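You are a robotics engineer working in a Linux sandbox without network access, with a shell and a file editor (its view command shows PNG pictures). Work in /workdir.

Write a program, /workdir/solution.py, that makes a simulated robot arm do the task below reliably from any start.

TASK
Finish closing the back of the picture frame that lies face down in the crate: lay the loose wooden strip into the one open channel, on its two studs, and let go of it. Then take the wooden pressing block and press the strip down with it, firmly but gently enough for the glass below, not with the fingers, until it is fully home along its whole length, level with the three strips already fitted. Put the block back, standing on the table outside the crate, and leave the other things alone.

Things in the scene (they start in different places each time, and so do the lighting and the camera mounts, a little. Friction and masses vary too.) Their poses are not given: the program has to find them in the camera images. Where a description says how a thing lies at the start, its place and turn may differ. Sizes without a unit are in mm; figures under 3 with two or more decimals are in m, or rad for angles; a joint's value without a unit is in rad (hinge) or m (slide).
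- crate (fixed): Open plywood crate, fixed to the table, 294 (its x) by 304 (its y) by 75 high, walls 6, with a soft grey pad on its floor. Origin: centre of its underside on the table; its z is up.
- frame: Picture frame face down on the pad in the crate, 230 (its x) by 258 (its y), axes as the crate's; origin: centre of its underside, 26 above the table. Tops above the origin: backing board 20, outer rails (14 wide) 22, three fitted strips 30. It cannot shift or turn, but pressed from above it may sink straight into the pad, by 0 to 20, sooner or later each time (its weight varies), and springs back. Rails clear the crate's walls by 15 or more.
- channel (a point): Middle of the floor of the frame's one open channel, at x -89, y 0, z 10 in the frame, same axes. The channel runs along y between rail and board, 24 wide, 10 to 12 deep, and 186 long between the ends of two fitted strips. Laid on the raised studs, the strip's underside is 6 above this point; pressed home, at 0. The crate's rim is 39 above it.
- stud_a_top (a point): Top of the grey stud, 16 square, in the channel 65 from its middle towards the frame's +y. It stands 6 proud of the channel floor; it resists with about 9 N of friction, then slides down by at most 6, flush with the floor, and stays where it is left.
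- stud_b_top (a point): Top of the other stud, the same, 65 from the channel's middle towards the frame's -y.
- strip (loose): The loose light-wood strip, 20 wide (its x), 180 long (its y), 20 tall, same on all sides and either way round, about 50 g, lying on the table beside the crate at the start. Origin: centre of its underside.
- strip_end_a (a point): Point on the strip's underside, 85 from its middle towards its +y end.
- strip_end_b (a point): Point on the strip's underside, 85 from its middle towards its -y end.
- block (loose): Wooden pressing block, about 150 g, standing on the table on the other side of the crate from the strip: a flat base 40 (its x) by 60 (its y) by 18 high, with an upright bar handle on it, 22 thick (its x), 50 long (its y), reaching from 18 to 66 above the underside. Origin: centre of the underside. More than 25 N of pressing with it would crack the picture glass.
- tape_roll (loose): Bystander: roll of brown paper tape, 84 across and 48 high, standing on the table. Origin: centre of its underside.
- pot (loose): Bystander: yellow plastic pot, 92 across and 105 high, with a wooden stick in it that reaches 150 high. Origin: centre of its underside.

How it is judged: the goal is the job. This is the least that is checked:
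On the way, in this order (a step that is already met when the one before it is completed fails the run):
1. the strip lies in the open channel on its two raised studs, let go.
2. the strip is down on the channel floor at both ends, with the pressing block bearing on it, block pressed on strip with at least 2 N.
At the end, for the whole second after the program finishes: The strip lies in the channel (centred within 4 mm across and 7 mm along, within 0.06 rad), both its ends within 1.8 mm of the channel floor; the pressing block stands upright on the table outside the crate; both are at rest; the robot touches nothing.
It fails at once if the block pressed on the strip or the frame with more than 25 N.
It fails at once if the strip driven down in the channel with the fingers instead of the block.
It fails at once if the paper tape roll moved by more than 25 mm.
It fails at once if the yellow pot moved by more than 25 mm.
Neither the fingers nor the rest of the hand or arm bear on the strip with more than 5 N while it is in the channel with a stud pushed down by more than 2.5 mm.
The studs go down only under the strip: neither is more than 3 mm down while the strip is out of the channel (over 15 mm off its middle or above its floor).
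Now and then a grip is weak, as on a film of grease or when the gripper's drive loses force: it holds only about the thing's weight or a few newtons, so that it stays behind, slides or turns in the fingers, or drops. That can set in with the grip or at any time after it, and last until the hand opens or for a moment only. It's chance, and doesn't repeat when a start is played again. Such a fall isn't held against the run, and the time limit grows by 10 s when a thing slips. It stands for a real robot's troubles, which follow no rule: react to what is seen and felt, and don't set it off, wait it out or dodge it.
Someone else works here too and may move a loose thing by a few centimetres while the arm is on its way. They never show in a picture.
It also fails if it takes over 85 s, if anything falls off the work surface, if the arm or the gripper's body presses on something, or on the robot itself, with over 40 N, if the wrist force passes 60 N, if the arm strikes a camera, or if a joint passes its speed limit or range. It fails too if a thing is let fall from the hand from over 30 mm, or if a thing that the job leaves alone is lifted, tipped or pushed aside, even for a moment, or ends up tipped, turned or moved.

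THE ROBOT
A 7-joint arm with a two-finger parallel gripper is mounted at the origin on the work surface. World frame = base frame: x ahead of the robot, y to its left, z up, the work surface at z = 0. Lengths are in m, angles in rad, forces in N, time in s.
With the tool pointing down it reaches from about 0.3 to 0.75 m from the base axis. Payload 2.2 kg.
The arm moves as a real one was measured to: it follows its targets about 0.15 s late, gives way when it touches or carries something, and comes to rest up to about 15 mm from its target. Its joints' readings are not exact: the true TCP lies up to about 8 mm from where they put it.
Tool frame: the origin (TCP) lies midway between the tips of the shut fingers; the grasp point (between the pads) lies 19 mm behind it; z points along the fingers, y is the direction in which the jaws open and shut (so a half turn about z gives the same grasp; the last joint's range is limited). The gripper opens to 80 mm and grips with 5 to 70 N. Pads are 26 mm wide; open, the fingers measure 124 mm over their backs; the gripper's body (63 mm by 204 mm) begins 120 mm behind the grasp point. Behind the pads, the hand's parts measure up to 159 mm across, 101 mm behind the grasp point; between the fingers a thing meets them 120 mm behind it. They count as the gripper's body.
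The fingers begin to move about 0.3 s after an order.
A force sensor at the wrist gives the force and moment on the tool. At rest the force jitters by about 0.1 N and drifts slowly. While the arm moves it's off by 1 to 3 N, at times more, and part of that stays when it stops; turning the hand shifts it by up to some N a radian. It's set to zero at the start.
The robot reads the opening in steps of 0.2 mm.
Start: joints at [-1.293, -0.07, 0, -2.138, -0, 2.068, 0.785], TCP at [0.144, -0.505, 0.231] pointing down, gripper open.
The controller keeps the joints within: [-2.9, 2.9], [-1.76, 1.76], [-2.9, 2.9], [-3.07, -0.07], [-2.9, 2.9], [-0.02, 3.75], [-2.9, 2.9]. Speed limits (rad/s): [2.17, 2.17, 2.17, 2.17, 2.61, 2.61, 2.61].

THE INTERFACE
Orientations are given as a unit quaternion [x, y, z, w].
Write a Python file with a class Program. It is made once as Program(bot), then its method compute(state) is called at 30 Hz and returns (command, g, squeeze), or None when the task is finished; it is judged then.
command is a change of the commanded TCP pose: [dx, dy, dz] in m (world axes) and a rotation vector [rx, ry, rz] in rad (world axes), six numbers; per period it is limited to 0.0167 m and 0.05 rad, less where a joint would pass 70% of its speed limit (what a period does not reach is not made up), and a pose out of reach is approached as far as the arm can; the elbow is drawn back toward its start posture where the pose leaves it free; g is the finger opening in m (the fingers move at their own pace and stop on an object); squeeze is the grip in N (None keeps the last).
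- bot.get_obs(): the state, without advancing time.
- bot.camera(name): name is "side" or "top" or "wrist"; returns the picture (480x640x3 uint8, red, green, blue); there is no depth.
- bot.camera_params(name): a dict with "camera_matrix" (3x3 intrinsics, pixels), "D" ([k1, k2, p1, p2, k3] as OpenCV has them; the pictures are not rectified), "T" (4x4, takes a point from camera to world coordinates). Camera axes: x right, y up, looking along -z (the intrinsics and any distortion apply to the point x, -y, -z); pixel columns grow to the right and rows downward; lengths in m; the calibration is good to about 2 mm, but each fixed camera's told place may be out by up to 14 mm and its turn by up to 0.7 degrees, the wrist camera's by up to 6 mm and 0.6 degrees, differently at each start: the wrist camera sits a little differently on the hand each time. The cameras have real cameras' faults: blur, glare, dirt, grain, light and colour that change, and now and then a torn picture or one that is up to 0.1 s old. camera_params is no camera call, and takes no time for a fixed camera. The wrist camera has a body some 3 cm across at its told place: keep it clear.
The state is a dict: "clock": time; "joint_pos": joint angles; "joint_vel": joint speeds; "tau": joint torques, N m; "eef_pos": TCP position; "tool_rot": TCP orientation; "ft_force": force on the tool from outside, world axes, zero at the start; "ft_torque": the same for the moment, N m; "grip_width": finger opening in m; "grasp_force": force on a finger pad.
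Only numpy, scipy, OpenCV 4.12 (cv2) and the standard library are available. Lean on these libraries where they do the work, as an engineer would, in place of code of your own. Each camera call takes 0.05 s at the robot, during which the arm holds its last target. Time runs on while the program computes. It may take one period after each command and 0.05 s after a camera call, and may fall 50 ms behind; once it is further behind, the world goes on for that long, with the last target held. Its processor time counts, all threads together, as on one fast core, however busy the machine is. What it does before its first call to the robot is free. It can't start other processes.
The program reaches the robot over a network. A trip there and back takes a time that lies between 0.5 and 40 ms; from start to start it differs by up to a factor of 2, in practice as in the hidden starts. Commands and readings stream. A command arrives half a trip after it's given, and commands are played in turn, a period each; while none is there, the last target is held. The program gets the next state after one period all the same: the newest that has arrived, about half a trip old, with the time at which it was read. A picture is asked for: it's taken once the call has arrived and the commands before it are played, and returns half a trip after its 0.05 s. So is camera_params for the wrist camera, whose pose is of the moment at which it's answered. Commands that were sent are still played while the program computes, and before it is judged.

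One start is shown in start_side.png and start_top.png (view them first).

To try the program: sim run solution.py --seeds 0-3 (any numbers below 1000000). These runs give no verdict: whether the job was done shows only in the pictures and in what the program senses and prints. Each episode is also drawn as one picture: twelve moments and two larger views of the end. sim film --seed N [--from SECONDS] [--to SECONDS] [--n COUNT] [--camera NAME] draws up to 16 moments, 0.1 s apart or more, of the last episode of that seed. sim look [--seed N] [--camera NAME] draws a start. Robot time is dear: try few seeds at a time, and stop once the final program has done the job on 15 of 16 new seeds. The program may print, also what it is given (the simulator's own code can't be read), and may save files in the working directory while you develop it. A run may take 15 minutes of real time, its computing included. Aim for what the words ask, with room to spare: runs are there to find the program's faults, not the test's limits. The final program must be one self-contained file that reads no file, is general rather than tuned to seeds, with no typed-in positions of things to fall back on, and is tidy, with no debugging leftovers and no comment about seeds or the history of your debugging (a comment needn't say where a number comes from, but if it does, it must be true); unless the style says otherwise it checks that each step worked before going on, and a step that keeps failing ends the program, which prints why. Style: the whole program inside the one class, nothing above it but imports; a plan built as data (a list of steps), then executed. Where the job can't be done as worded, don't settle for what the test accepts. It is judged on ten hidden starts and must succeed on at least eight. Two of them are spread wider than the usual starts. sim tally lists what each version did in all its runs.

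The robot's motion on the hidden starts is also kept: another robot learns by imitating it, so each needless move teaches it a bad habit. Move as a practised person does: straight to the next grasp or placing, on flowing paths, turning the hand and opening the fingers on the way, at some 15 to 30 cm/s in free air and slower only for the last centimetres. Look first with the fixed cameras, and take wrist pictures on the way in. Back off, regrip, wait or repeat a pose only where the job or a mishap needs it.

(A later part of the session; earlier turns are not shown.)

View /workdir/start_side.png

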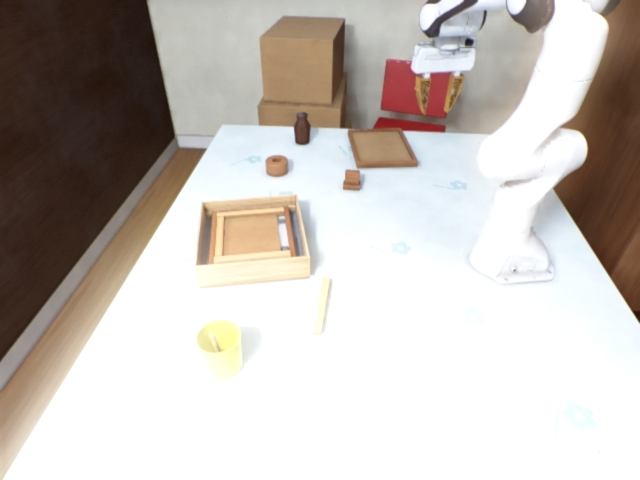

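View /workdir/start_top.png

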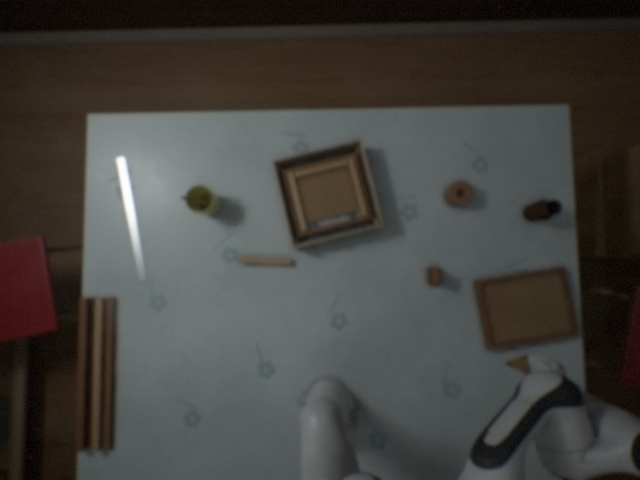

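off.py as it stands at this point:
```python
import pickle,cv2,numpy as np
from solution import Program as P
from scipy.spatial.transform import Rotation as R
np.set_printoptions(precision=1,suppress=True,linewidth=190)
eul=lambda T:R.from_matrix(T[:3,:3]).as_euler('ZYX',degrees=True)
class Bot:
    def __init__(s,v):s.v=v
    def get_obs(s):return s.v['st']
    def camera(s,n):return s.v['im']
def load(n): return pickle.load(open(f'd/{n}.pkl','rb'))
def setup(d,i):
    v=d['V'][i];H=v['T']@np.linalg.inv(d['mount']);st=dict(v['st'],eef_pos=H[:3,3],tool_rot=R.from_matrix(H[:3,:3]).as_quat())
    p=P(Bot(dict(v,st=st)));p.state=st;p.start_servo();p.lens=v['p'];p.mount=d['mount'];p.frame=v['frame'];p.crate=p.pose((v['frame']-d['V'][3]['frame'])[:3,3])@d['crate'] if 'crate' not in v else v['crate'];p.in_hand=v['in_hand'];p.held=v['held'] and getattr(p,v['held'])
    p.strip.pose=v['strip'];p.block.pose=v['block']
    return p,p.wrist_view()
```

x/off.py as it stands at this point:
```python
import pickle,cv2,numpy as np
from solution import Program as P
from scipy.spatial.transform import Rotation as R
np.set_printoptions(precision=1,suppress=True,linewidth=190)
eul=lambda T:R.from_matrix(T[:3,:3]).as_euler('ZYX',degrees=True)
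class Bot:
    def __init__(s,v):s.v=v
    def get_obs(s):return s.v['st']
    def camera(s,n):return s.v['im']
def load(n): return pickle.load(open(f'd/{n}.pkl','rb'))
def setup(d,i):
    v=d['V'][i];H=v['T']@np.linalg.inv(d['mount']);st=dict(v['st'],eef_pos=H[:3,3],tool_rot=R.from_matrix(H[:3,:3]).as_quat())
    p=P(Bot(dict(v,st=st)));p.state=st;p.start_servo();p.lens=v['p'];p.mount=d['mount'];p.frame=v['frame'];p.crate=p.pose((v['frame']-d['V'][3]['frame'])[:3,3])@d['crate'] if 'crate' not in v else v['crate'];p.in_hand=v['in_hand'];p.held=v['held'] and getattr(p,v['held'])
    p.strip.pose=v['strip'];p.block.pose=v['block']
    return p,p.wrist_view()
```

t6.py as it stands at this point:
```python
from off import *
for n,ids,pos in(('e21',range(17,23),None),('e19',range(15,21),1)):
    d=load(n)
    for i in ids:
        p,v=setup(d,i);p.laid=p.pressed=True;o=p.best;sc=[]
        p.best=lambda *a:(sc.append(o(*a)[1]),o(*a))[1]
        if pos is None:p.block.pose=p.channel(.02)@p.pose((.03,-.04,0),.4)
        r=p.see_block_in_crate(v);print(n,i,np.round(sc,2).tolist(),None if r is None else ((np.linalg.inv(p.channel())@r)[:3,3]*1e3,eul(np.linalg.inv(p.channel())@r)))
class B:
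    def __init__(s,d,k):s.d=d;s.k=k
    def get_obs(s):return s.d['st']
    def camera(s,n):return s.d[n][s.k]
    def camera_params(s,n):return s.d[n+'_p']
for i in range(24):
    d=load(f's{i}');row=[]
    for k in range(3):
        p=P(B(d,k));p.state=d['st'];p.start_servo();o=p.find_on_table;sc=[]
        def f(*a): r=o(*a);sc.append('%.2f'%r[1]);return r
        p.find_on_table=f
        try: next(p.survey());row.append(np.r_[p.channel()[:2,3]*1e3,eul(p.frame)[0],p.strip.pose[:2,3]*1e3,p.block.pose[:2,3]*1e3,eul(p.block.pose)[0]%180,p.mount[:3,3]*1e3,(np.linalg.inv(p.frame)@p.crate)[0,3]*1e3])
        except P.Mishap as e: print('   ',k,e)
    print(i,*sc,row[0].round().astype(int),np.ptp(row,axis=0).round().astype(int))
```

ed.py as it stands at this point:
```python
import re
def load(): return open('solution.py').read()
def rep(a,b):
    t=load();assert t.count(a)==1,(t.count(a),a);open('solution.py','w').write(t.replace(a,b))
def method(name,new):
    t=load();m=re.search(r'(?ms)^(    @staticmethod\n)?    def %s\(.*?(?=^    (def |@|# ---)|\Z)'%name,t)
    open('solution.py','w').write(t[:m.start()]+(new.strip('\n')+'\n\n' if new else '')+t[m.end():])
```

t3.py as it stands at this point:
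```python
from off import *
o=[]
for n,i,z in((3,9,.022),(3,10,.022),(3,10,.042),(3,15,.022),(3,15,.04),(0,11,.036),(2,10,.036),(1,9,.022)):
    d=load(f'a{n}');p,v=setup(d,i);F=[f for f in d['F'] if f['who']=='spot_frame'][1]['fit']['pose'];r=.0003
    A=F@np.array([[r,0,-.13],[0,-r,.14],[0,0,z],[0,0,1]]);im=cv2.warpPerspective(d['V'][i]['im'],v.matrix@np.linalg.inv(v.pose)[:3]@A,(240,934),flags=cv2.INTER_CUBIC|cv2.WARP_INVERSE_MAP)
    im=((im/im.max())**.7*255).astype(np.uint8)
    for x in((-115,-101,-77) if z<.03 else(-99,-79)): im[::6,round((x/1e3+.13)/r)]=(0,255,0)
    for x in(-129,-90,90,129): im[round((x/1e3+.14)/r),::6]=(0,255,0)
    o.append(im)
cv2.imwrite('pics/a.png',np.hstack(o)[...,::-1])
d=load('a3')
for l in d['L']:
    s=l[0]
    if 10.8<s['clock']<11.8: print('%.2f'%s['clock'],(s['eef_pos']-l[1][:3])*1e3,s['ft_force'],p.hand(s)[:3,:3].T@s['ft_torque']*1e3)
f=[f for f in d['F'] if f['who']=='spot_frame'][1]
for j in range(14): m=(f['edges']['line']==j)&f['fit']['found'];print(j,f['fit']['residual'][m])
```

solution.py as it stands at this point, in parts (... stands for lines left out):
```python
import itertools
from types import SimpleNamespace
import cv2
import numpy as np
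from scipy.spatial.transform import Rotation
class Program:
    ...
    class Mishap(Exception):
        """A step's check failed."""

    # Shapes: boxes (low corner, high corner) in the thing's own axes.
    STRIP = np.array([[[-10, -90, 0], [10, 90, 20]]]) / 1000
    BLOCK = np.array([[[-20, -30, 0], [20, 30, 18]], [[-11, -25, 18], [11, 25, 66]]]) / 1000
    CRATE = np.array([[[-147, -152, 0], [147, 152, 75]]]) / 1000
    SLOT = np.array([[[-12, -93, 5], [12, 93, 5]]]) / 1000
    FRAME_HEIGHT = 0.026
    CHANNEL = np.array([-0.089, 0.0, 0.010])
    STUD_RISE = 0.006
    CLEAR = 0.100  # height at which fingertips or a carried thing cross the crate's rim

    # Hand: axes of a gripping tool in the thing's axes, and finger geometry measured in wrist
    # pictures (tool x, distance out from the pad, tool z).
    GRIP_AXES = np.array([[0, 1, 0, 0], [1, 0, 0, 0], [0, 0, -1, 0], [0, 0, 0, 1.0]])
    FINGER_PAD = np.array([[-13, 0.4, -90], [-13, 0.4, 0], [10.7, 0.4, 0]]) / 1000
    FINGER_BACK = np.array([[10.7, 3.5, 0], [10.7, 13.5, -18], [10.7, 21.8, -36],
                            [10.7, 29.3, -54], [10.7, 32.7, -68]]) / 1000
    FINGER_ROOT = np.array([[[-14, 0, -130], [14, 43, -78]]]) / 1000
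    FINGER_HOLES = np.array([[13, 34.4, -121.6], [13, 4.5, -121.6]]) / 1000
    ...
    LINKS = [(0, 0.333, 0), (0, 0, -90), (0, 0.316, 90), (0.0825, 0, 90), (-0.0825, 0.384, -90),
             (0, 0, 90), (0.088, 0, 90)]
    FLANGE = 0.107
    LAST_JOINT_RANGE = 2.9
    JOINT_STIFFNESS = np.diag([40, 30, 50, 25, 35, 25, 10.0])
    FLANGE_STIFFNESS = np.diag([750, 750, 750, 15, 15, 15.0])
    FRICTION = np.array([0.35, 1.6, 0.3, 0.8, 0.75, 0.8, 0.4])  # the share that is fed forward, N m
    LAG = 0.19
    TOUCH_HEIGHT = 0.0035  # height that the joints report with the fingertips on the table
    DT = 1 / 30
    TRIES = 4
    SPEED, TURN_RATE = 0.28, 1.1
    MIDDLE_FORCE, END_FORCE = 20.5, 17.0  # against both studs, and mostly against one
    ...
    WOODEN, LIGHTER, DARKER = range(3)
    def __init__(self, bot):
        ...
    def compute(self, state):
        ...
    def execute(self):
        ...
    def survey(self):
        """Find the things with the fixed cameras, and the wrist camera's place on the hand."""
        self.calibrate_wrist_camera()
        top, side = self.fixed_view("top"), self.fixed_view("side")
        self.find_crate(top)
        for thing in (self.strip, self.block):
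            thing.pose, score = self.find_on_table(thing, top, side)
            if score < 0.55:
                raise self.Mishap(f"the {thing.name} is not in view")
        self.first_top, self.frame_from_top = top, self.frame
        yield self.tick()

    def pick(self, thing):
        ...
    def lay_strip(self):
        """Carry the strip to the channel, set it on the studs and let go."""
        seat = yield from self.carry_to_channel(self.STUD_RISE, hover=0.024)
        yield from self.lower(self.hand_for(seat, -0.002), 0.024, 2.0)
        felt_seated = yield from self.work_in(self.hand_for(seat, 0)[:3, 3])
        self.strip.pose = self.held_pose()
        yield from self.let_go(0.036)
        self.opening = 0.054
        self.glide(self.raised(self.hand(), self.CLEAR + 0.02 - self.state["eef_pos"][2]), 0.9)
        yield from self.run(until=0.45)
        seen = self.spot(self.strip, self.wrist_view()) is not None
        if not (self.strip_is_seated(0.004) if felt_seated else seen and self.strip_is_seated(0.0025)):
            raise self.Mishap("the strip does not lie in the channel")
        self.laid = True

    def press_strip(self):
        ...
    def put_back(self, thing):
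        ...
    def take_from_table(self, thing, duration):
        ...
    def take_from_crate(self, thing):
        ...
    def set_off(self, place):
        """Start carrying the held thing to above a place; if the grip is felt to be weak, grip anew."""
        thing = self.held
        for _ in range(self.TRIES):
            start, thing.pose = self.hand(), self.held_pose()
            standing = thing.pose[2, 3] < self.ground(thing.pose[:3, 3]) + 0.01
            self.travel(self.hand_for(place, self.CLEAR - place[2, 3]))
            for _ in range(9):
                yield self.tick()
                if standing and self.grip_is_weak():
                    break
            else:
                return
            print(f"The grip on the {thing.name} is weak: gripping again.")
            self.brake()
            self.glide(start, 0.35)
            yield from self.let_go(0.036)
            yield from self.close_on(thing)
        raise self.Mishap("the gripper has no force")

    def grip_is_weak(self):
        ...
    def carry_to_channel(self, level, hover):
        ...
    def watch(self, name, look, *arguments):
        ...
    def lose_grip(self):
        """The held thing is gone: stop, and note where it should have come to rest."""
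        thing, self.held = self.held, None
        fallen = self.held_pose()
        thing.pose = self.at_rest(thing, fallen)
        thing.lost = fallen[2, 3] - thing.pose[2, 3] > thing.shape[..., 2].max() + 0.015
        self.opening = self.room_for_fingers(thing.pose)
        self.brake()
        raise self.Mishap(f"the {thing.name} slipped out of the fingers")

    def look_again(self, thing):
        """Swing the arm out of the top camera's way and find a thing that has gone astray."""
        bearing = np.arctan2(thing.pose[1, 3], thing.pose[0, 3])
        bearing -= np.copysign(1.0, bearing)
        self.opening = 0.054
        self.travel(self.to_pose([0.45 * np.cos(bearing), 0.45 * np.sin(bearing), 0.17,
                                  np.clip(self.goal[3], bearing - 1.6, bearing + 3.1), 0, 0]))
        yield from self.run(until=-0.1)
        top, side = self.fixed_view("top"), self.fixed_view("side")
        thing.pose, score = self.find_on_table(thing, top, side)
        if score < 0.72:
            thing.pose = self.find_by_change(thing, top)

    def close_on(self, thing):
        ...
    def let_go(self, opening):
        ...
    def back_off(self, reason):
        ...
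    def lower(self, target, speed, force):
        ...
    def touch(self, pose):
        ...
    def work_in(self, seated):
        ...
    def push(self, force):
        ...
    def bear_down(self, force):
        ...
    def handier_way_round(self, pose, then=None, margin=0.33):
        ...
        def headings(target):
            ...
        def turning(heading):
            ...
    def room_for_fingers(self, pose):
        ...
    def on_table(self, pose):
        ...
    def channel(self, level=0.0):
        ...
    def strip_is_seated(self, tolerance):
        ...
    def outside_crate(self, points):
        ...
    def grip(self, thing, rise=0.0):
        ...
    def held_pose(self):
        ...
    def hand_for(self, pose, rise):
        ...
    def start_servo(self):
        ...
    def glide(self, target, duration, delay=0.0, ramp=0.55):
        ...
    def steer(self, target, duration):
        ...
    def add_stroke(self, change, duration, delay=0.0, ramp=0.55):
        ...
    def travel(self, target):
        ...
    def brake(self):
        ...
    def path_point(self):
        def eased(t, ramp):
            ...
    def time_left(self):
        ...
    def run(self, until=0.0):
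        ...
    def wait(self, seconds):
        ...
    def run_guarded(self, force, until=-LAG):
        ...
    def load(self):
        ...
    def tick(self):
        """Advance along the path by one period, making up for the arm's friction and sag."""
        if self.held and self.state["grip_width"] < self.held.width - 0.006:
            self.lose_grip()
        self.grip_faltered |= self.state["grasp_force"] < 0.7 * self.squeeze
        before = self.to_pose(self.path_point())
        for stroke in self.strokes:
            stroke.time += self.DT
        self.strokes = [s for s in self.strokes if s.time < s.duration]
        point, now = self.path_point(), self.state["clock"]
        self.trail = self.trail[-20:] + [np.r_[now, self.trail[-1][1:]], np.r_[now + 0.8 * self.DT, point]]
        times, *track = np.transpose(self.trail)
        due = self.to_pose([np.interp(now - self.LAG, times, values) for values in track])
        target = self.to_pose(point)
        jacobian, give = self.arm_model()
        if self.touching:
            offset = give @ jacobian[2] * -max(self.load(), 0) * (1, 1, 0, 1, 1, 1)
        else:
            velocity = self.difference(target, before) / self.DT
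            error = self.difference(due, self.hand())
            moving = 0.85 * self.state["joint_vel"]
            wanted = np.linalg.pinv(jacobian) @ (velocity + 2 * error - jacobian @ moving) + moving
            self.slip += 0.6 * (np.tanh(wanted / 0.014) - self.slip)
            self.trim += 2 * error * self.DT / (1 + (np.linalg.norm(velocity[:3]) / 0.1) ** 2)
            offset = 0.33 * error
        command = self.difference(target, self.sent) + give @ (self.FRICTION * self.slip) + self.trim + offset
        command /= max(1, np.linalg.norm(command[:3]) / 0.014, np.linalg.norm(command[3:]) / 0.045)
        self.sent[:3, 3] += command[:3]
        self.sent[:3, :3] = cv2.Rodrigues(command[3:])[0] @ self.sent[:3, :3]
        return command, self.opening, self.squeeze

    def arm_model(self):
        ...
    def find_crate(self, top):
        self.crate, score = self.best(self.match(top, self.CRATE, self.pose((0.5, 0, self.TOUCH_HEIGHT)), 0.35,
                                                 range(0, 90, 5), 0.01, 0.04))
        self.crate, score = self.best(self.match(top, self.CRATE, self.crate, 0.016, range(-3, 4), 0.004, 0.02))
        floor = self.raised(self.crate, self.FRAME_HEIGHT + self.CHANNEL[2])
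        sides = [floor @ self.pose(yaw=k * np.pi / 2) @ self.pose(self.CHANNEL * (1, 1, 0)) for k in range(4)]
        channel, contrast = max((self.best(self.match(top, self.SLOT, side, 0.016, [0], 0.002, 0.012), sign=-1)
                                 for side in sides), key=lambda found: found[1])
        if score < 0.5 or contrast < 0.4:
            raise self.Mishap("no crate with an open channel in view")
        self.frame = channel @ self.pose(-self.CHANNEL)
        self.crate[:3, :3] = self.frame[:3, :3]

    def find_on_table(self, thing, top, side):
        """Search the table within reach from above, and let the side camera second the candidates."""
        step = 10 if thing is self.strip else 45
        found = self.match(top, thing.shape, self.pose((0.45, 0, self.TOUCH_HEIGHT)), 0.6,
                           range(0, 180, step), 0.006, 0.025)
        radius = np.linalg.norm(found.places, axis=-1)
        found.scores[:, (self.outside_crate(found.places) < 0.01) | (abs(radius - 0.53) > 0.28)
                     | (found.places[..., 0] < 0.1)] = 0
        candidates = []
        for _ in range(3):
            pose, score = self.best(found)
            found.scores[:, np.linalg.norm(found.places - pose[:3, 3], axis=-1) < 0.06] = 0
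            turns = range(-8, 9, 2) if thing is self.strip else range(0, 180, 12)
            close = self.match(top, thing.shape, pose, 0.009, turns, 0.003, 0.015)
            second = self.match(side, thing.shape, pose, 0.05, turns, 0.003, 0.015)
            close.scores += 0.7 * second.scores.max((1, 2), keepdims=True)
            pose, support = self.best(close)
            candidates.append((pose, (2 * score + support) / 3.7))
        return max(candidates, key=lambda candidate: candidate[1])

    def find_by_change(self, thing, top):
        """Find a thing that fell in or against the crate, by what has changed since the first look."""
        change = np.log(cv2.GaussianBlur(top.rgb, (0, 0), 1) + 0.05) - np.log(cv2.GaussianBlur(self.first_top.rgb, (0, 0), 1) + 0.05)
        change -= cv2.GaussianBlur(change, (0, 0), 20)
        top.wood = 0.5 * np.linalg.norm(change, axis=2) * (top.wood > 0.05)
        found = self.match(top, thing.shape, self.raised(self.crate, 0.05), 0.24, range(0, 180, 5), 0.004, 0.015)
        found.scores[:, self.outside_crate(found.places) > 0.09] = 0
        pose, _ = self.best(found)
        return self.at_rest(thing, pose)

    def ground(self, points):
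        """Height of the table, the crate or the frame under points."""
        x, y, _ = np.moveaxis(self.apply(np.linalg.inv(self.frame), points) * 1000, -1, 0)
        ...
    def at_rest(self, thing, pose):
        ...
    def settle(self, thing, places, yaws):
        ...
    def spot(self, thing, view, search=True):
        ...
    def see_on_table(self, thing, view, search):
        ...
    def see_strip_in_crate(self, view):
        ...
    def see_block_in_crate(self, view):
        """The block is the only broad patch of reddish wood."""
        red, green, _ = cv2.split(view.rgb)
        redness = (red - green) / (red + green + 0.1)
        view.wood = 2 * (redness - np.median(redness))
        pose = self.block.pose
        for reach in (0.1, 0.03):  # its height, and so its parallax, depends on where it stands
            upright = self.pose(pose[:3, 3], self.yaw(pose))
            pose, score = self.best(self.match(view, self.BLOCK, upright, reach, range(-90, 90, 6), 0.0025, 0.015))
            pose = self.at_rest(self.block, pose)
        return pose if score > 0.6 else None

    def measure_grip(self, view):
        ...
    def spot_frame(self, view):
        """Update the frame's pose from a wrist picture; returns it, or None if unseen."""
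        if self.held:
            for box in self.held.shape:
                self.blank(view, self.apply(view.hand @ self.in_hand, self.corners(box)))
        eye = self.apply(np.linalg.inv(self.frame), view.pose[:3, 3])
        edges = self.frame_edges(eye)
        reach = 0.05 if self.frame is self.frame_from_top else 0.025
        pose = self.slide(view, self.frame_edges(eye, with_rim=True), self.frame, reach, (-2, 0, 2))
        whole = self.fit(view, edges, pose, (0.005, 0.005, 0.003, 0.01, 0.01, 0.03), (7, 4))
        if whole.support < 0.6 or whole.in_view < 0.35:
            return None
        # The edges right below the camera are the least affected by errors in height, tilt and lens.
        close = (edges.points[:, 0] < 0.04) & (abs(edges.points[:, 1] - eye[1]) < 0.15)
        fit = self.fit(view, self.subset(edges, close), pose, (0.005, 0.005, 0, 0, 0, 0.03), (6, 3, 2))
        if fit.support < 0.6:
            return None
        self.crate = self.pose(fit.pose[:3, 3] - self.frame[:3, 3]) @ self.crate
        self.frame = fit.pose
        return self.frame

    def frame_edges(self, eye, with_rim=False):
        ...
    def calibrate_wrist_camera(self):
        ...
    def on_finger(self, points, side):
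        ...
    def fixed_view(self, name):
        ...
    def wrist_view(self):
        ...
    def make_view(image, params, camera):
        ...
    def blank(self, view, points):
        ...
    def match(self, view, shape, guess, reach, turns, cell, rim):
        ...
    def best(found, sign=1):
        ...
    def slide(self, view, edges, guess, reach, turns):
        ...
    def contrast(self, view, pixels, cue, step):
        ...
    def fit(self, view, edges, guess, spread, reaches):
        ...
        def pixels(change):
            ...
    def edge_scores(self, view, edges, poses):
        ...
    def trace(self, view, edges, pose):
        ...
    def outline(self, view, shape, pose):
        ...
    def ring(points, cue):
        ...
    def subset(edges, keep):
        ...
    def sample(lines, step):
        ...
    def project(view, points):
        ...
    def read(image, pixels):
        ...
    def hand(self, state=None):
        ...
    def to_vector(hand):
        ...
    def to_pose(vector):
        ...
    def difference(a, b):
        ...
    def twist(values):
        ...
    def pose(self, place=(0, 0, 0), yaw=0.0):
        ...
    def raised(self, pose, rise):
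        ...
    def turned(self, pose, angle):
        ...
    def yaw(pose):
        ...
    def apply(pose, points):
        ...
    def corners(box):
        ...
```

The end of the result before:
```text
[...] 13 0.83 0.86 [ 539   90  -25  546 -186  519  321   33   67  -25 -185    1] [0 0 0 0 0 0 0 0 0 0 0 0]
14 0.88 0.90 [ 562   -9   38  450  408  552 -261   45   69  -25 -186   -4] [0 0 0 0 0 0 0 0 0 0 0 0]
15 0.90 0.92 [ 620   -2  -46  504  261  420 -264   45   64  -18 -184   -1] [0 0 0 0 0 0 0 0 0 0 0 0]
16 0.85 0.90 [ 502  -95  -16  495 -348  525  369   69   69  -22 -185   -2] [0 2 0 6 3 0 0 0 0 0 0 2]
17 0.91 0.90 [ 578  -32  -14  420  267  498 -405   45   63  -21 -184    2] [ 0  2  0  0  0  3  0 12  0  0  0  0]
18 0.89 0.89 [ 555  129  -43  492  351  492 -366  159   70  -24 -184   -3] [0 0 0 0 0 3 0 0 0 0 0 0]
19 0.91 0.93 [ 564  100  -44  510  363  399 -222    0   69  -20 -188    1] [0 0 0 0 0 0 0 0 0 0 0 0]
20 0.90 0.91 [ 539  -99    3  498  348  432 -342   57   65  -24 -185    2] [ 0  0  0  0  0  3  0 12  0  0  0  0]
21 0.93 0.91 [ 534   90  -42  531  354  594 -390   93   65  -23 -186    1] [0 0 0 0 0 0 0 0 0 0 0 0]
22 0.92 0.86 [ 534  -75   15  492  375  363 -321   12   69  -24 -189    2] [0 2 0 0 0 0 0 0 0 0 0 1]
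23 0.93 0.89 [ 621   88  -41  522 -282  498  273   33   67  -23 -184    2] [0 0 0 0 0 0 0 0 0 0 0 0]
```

```bash
cd /workdir; cat > t7.py <<'E'
from off import *
o=[]
for n,i in(('e21',17),('e21',19),('c8',-4),('c9',-4),('c11',-4),('c13',-4)):
    d=load(n);p,v=setup(d,i);r,g,b=cv2.split(v.rgb);k=(r-g)/(r+g+.02)
    o.append(np.hstack([v.rgb*200,np.dstack([k*600]*3),np.dstack([(r-g)/(r-b+.03)*300]*3)])[:330])
cv2.imwrite('pics/a.png',np.clip(np.vstack(o),0,255).astype(np.uint8)[...,::-1])
E
python3 t7.py; sed 's/        return max(candidates, key/        print(thing.name[0],[(np.round(c[0][:2,3],2).tolist(),round(float(c[1]),2)) for c in candidates]) if thing is self.block else 0\n&/' solution.py > x/solution.py; sed '2,8d;s/range(3)/range(1)/;$d' t6.py > x/t6.py; OMP_NUM_THREADS=1 python3 x/t6.py
```

View /workdir/pics/a.png

```text
b [([0.56, 0.4], 0.77), ([0.68, -0.44], 0.71), ([0.66, -0.2], 0.58)]
b [([0.45, 0.24], 0.9), ([0.71, -0.4], 0.73), ([0.47, -0.23], 0.6)]
b [([0.4, 0.28], 0.91), ([0.44, -0.23], 0.62), ([0.49, -0.32], 0.62)]
b [([0.5, 0.29], 0.7), ([0.5, -0.35], 0.69), ([0.49, -0.24], 0.68)]
b [([0.42, 0.33], 0.87), ([0.71, -0.39], 0.74), ([0.55, -0.18], 0.55)]
b [([0.44, -0.32], 0.89), ([0.67, -0.38], 0.77), ([0.34, 0.39], 0.56)]
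b [([0.47, -0.26], 0.93), ([0.55, 0.37], 0.6), ([0.45, 0.33], 0.59)]
b [([0.35, 0.27], 0.87), ([0.54, -0.26], 0.58), ([0.45, -0.22], 0.59)]
b [([0.5, -0.22], 0.88), ([0.52, 0.26], 0.61), ([0.66, -0.42], 0.65)]
b [([0.37, -0.39], 0.86), ([0.72, -0.37], 0.71), ([0.46, 0.3], 0.61)]
b [([0.52, 0.23], 0.87), ([0.68, -0.38], 0.72), ([0.46, -0.25], 0.59)]
b [([0.41, -0.34], 0.9), ([0.69, -0.41], 0.73), ([0.33, 0.39], 0.61)]
b [([0.39, 0.39], 0.91), ([0.67, -0.4], 0.72), ([0.39, -0.37], 0.57)]
b [([0.52, 0.32], 0.85), ([0.73, -0.37], 0.7), ([0.52, -0.15], 0.59)]
b [([0.55, -0.26], 0.9), ([0.67, -0.44], 0.72), ([0.4, 0.42], 0.6)]
b [([0.42, -0.26], 0.92), ([0.45, 0.26], 0.6), ([0.56, 0.27], 0.59)]
b [([0.52, 0.37], 0.9), ([0.72, -0.38], 0.7), ([0.55, -0.35], 0.58)]
b [([0.5, -0.4], 0.9), ([0.7, -0.38], 0.71), ([0.38, 0.23], 0.6)]
b [([0.49, -0.37], 0.89), ([0.67, -0.36], 0.76), ([0.53, 0.31], 0.63)]
b [([0.4, -0.22], 0.93), ([0.72, -0.38], 0.69), ([0.54, 0.32], 0.61)]
b [([0.43, -0.34], 0.91), ([0.55, 0.35], 0.6), ([0.45, 0.34], 0.6)]
b [([0.59, -0.39], 0.91), ([0.57, 0.32], 0.61), ([0.71, -0.36], 0.7)]
b [([0.36, -0.32], 0.86), ([0.69, -0.38], 0.69), ([0.5, 0.41], 0.65)]
b [([0.5, 0.27], 0.89), ([0.68, -0.41], 0.72), ([0.48, -0.31], 0.56)]
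```

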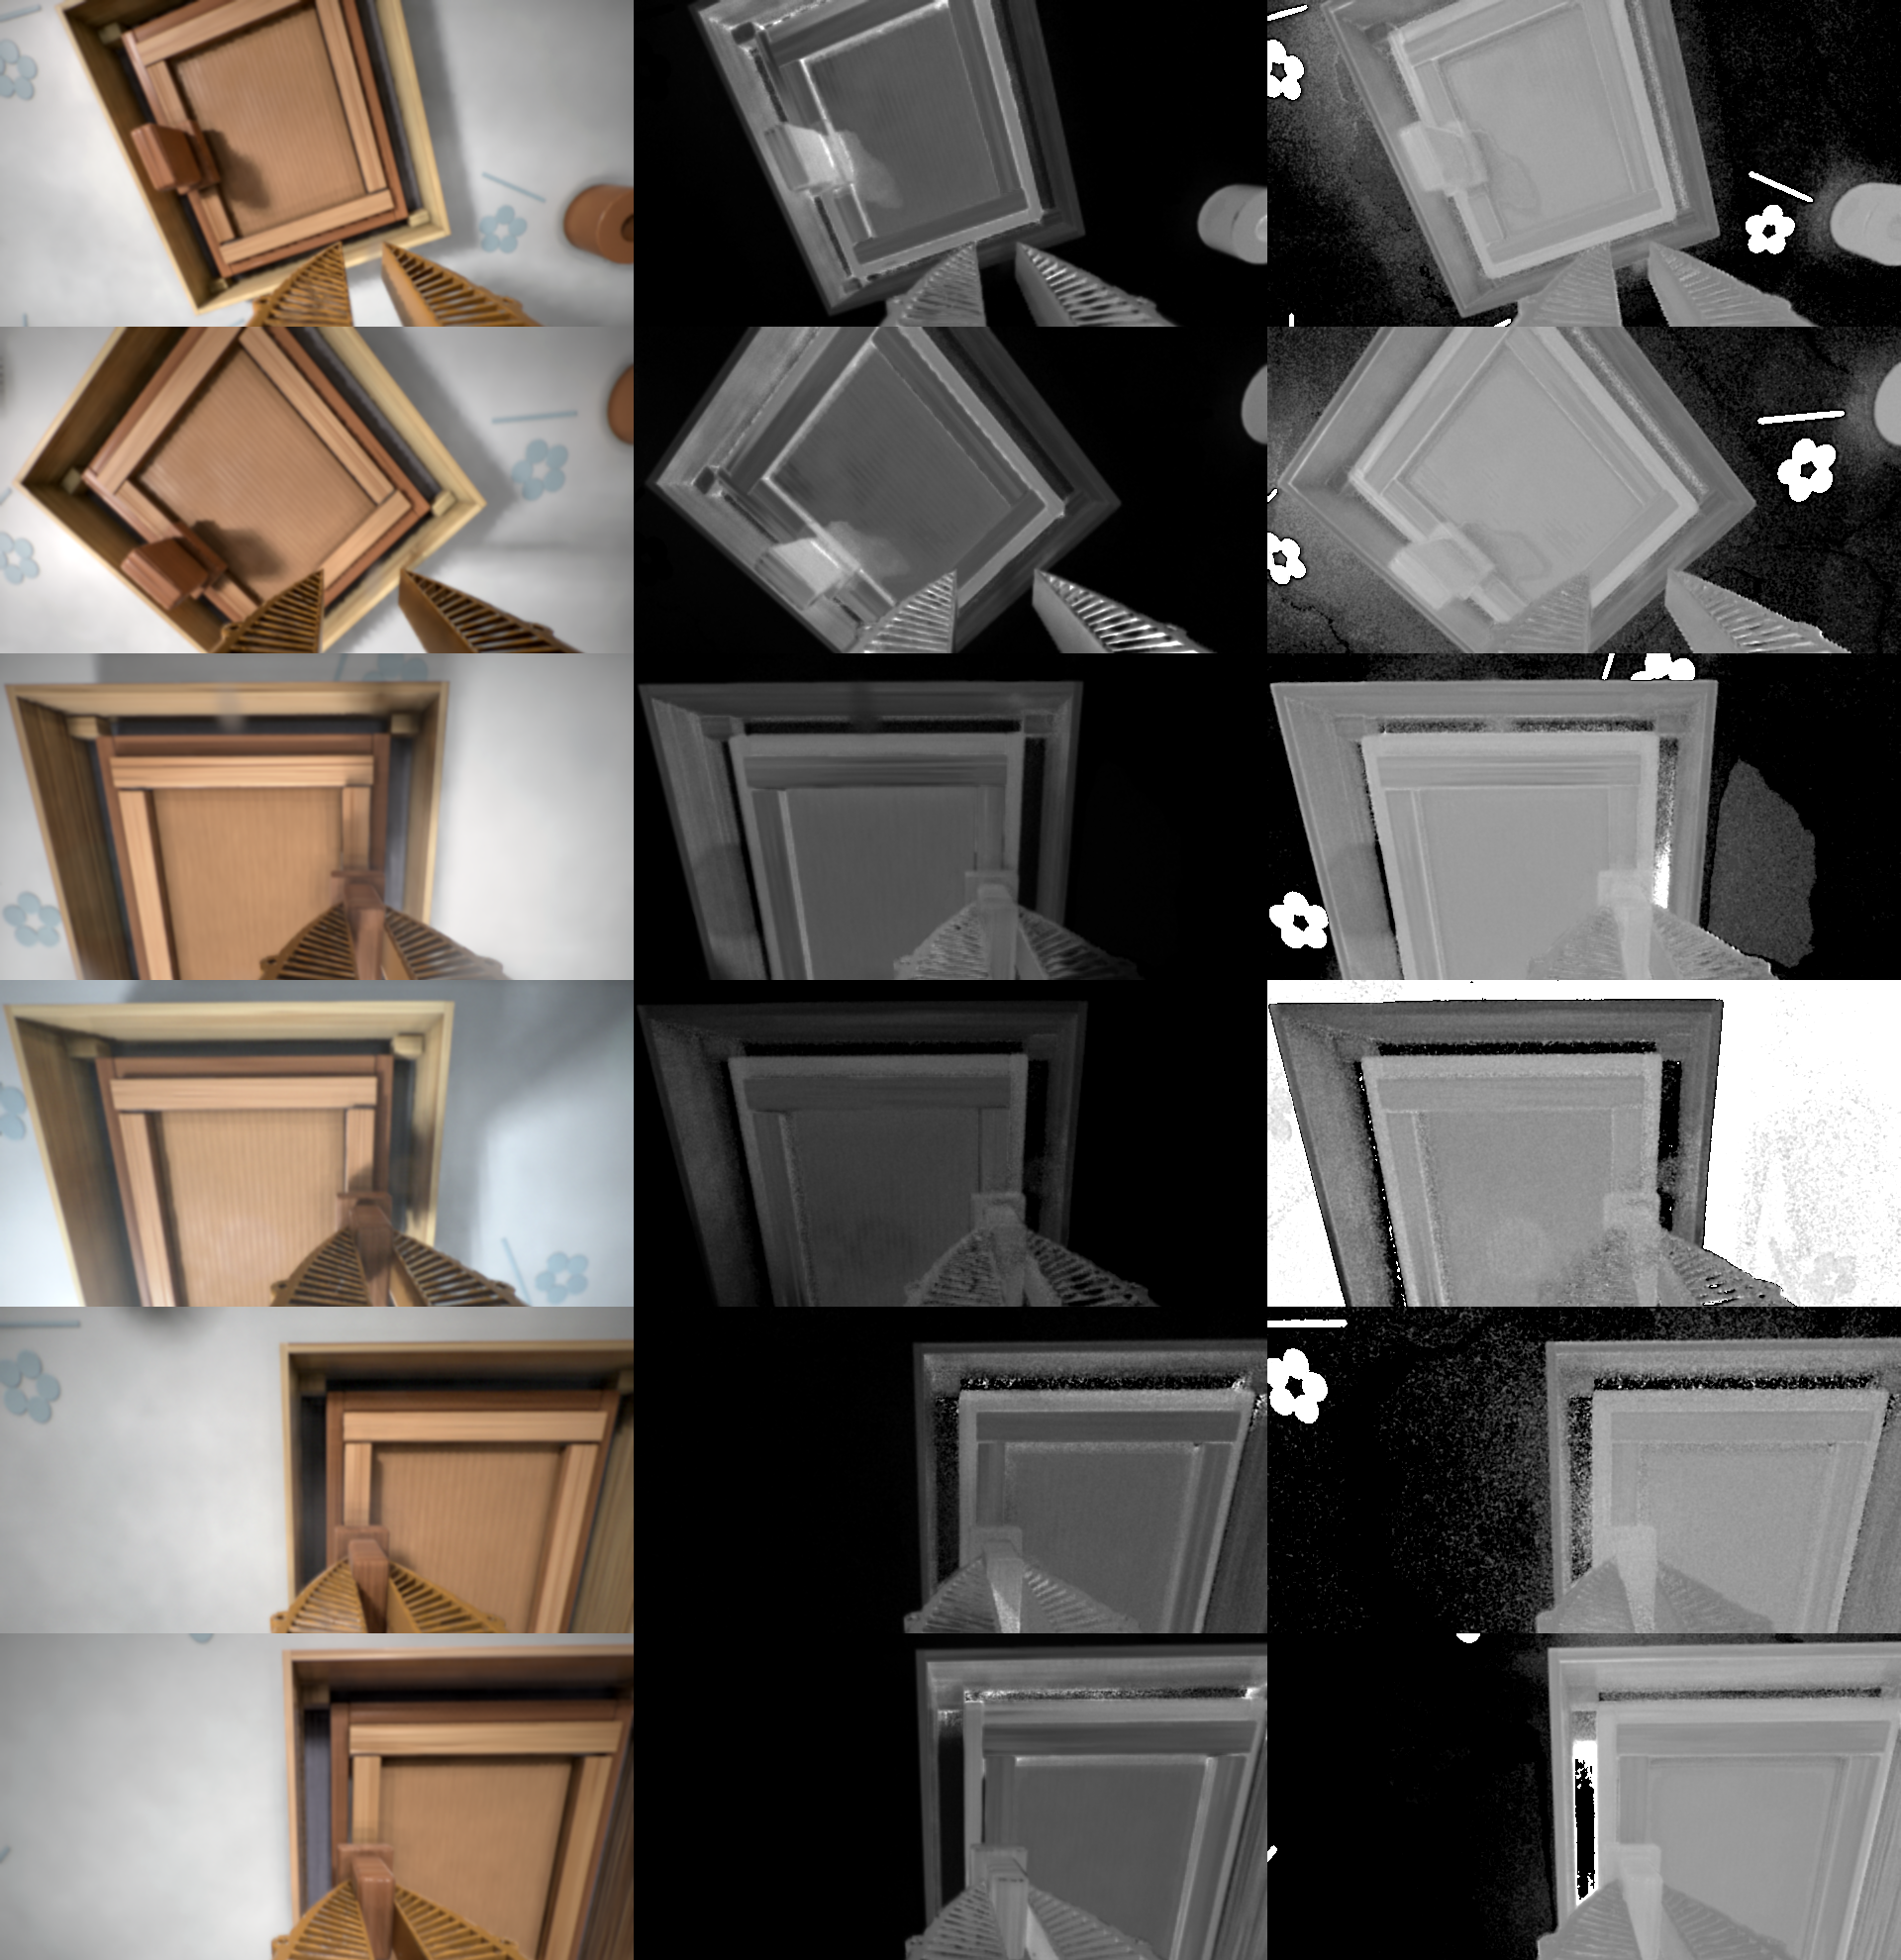

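```bash
cd /workdir; python3 - <<'E'
from ed import *
rep('''        red, green, _ = cv2.split(view.rgb)
        redness = (red - green) / (red + green + 0.1)
        view.wood = 2 * (redness - np.median(redness))
''','''        red, green, blue = cv2.split(view.rgb)
        redness = (red - green) / (np.maximum(red - blue, 0) + 0.03) * (view.wood > 0.08)
        board = self.project(view, self.apply(self.frame, np.mgrid[-0.07:0.07:0.01, -0.08:0.08:0.01, 0.02:1].T))
        view.wood = 2 * (redness - np.percentile(self.read(redness, board[0]), 70))
''')
rep("    FRAME_HEIGHT =","    TAPE_ROLL = np.array([[[-x, -y, 0], [x, y, 48]] for x, y in ((41, 16), (32, 32), (16, 41))]) / 1000\n    FRAME_HEIGHT =")
method('find_on_table','''
    def find_on_table(self, thing, top, side):
        """Search the table within reach from above, and let the side camera second the candidates."""
        step = 10 if thing is self.strip else 45
        found = self.match(top, thing.shape, self.workspace(), 0.6, range(0, 180, step), 0.006, 0.025)
        radius = np.linalg.norm(found.places, axis=-1)
        excluded = (self.outside_crate(found.places) < 0.01) | (radius < 0.25) | (radius > 0.81)
        if thing is self.block:
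            from_strip = abs(self.apply(np.linalg.inv(self.strip.pose), found.places))
            excluded |= (from_strip[..., 0] < 0.04) & (from_strip[..., 1] < 0.12)
        found.scores[:, excluded | (found.places[..., 0] < 0.1)] = 0
        turns = range(-8, 9, 2) if thing is self.strip else range(0, 180, 12)
        candidates = []
        for _ in range(2 if thing is self.strip else 4):
            pose, score = self.best(found)
            found.scores[:, np.linalg.norm(found.places - pose[:3, 3], axis=-1) < 0.06] = 0
            _, as_bystander = self.best(self.match(top, self.TAPE_ROLL, pose, 0.03, [0], 0.006, 0.025))
            close = self.match(top, thing.shape, pose, 0.009, turns, 0.003, 0.015)
            second = self.match(side, thing.shape, pose, 0.05, turns, 0.003, 0.015)
            close.scores += 0.7 * second.scores.max((1, 2), keepdims=True)
            pose, support = self.best(close)
            candidates.append((pose, (2 * score + support) / 3.7 - 2 * max(as_bystander - score, 0)))
        return max(candidates, key=lambda candidate: candidate[1])

    def workspace(self):
        """The middle of the arm's reach, on the table: the searches are centred on it."""
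        return self.pose((0.5, 0, self.TOUCH_HEIGHT))
''')
rep('''self.pose((0.5, 0, self.TOUCH_HEIGHT)), 0.35,
                                                 range(0, 90, 5), 0.01, 0.04))''','''self.workspace(), 0.35, range(0, 90, 5), 0.01, 0.04))''')
rep("self.crate, score = self.best(self.match(top, self.CRATE, self.workspace()","rough, _ = self.best(self.match(top, self.CRATE, self.workspace()")
rep("self.CRATE, self.crate, 0.016","self.CRATE, rough, 0.016")
rep("if score < 0.55:","if score < 0.5:")
rep('''        fallen = self.held_pose()
''','''        fallen = self.last_felt
''')
rep('''        if self.held and self.state["grip_width"] < self.held.width - 0.006:
            self.lose_grip()
        self.grip_faltered |= self.state["grasp_force"] < 0.7 * self.squeeze
''','''        if self.held:
            self.feel_grip()
''')
method('lose_grip','''
    def feel_grip(self):
        """If the held thing is gone: stop, and note where it should have come to rest."""
        thing = self.held
        self.grip_faltered |= self.state["grasp_force"] < 0.7 * self.squeeze
        if self.state["grip_width"] > thing.width - 0.006:
            if self.state["grasp_force"] > 0.5:
                thing.pose = self.held_pose()
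            return
        resting = self.at_rest(thing, thing.pose)
        thing.lost = thing.pose[2, 3] - resting[2, 3] > thing.shape[..., 2].max() + 0.015
        thing.pose, self.held, self.opening = resting, None, self.room_for_fingers(resting)
        self.brake()
        raise self.Mishap(f"the {thing.name} slipped out of the fingers")
''')
rep("            start, thing.pose = self.hand(), self.held_pose()\n","            start = self.hand()\n")
rep("        self.strip.pose = self.held_pose()\n","")
rep('''            start = self.hand()
''','''            start, stand = self.hand(), thing.pose
''')
rep("standing = thing.pose[2, 3] < self.ground(thing.pose[:3, 3]) + 0.01","standing = stand[2, 3] < self.ground(stand[:3, 3]) + 0.01")
rep('''            yield from self.let_go(0.036)
            yield from self.close_on(thing)
''','''            yield from self.let_go(0.036)
            thing.pose = stand
            yield from self.close_on(thing)
''')
t=open('wrap.txt').read().replace("s.raised_top-lv","s.channel(.026)[2,3]-lv");open('wrap.txt','w').write(t)
E
sed '/^class B/,$d' t6.py > x/t8.py; sed 's/        return max(candidates, key/        print([round(float(c[1]),2) for c in candidates],end="\\n" if thing is self.block else " ")\n&/' solution.py > x/solution.py; export OMP_NUM_THREADS=1; python3 x/t8.py; python3 x/t6.py
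```

```text
e21 17 [0.5199999809265137, 0.49000000953674316] None
e21 18 [0.6299999952316284, 0.5899999737739563] None
e21 19 [0.5799999833106995, 0.550000011920929] None
e21 20 [0.5099999904632568, 0.4699999988079071] None
e21 21 [0.49000000953674316, 0.4699999988079071] None
e21 22 [0.3799999952316284, 0.3700000047683716] None
e19 15 [0.49000000953674316, 0.5600000023841858] None
e19 16 [0.550000011920929, 0.7099999785423279] (array([  43.2, -246.7,  -36. ]), array([-0.6, -0. , -0. ]))
e19 17 [0.699999988079071, 0.7599999904632568] (array([  29.8, -250.8,  -36. ]), array([81.6,  0. , -0. ]))
e19 18 [0.7200000286102295, 0.7900000214576721] (array([  24.7, -242.7,  -36. ]), array([-75.8,  -0. ,  -0. ]))
e19 19 [0.44999998807907104, 0.5899999737739563] None
e19 20 [0.47999998927116394, 0.6399999856948853] (array([  47. , -245.2,  -36. ]), array([ 3.,  0., -0.]))
[0.87, 0.56] [0.78, 0.19, 0.43, 0.48]
[0.89, 0.62] [0.9, 0.37, -0.19, 0.45]
[0.92, 0.63] [0.91, -0.24, -0.36, 0.5]
[0.91, 0.65] [0.7, 0.01, -0.14, 0.43]
[0.9, 0.59] [0.87, 0.37, -0.18, 0.44]
[0.9, 0.64] [0.89, 0.49, -0.16, 0.42]
[0.93, 0.58] [0.92, -0.21, -0.34, 0.42]
[0.91, 0.6] [0.86, -0.01, -0.18, 0.44]
[0.92, 0.66] [0.87, -0.02, -0.18, 0.44]
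[0.91, 0.59] [0.86, 0.37, 0.5, 0.43]
[0.92, 0.59] [0.88, 0.26, -0.18, 0.46]
[0.9, 0.6] [0.9, 0.42, -0.07, -0.21]
[0.92, 0.61] [0.89, 0.32, 0.43, -0.18]
[0.83, 0.53] [0.85, 0.17, 0.46, 0.44]
[0.88, 0.61] [0.9, 0.22, -0.26, 0.42]
[0.89, 0.66] [0.91, 0.0, -0.23, 0.44]
[0.85, 0.57] [0.9, 0.33, 0.5, 0.46]
[0.92, 0.61] [0.91, 0.19, -0.2, 0.37]
[0.89, 0.61] [0.89, 0.38, -0.11, 0.46]
[0.9, 0.61] [0.92, 0.19, 0.45, 0.47]
[0.9, 0.61] [0.91, 0.16, -0.2, 0.45]
[0.93, 0.64] [0.9, 0.11, -0.19, 0.43]
[0.93, 0.64] [0.85, 0.15, -0.1, -0.26]
[0.93, 0.63] [0.89, 0.22, -0.22, 0.42]
```

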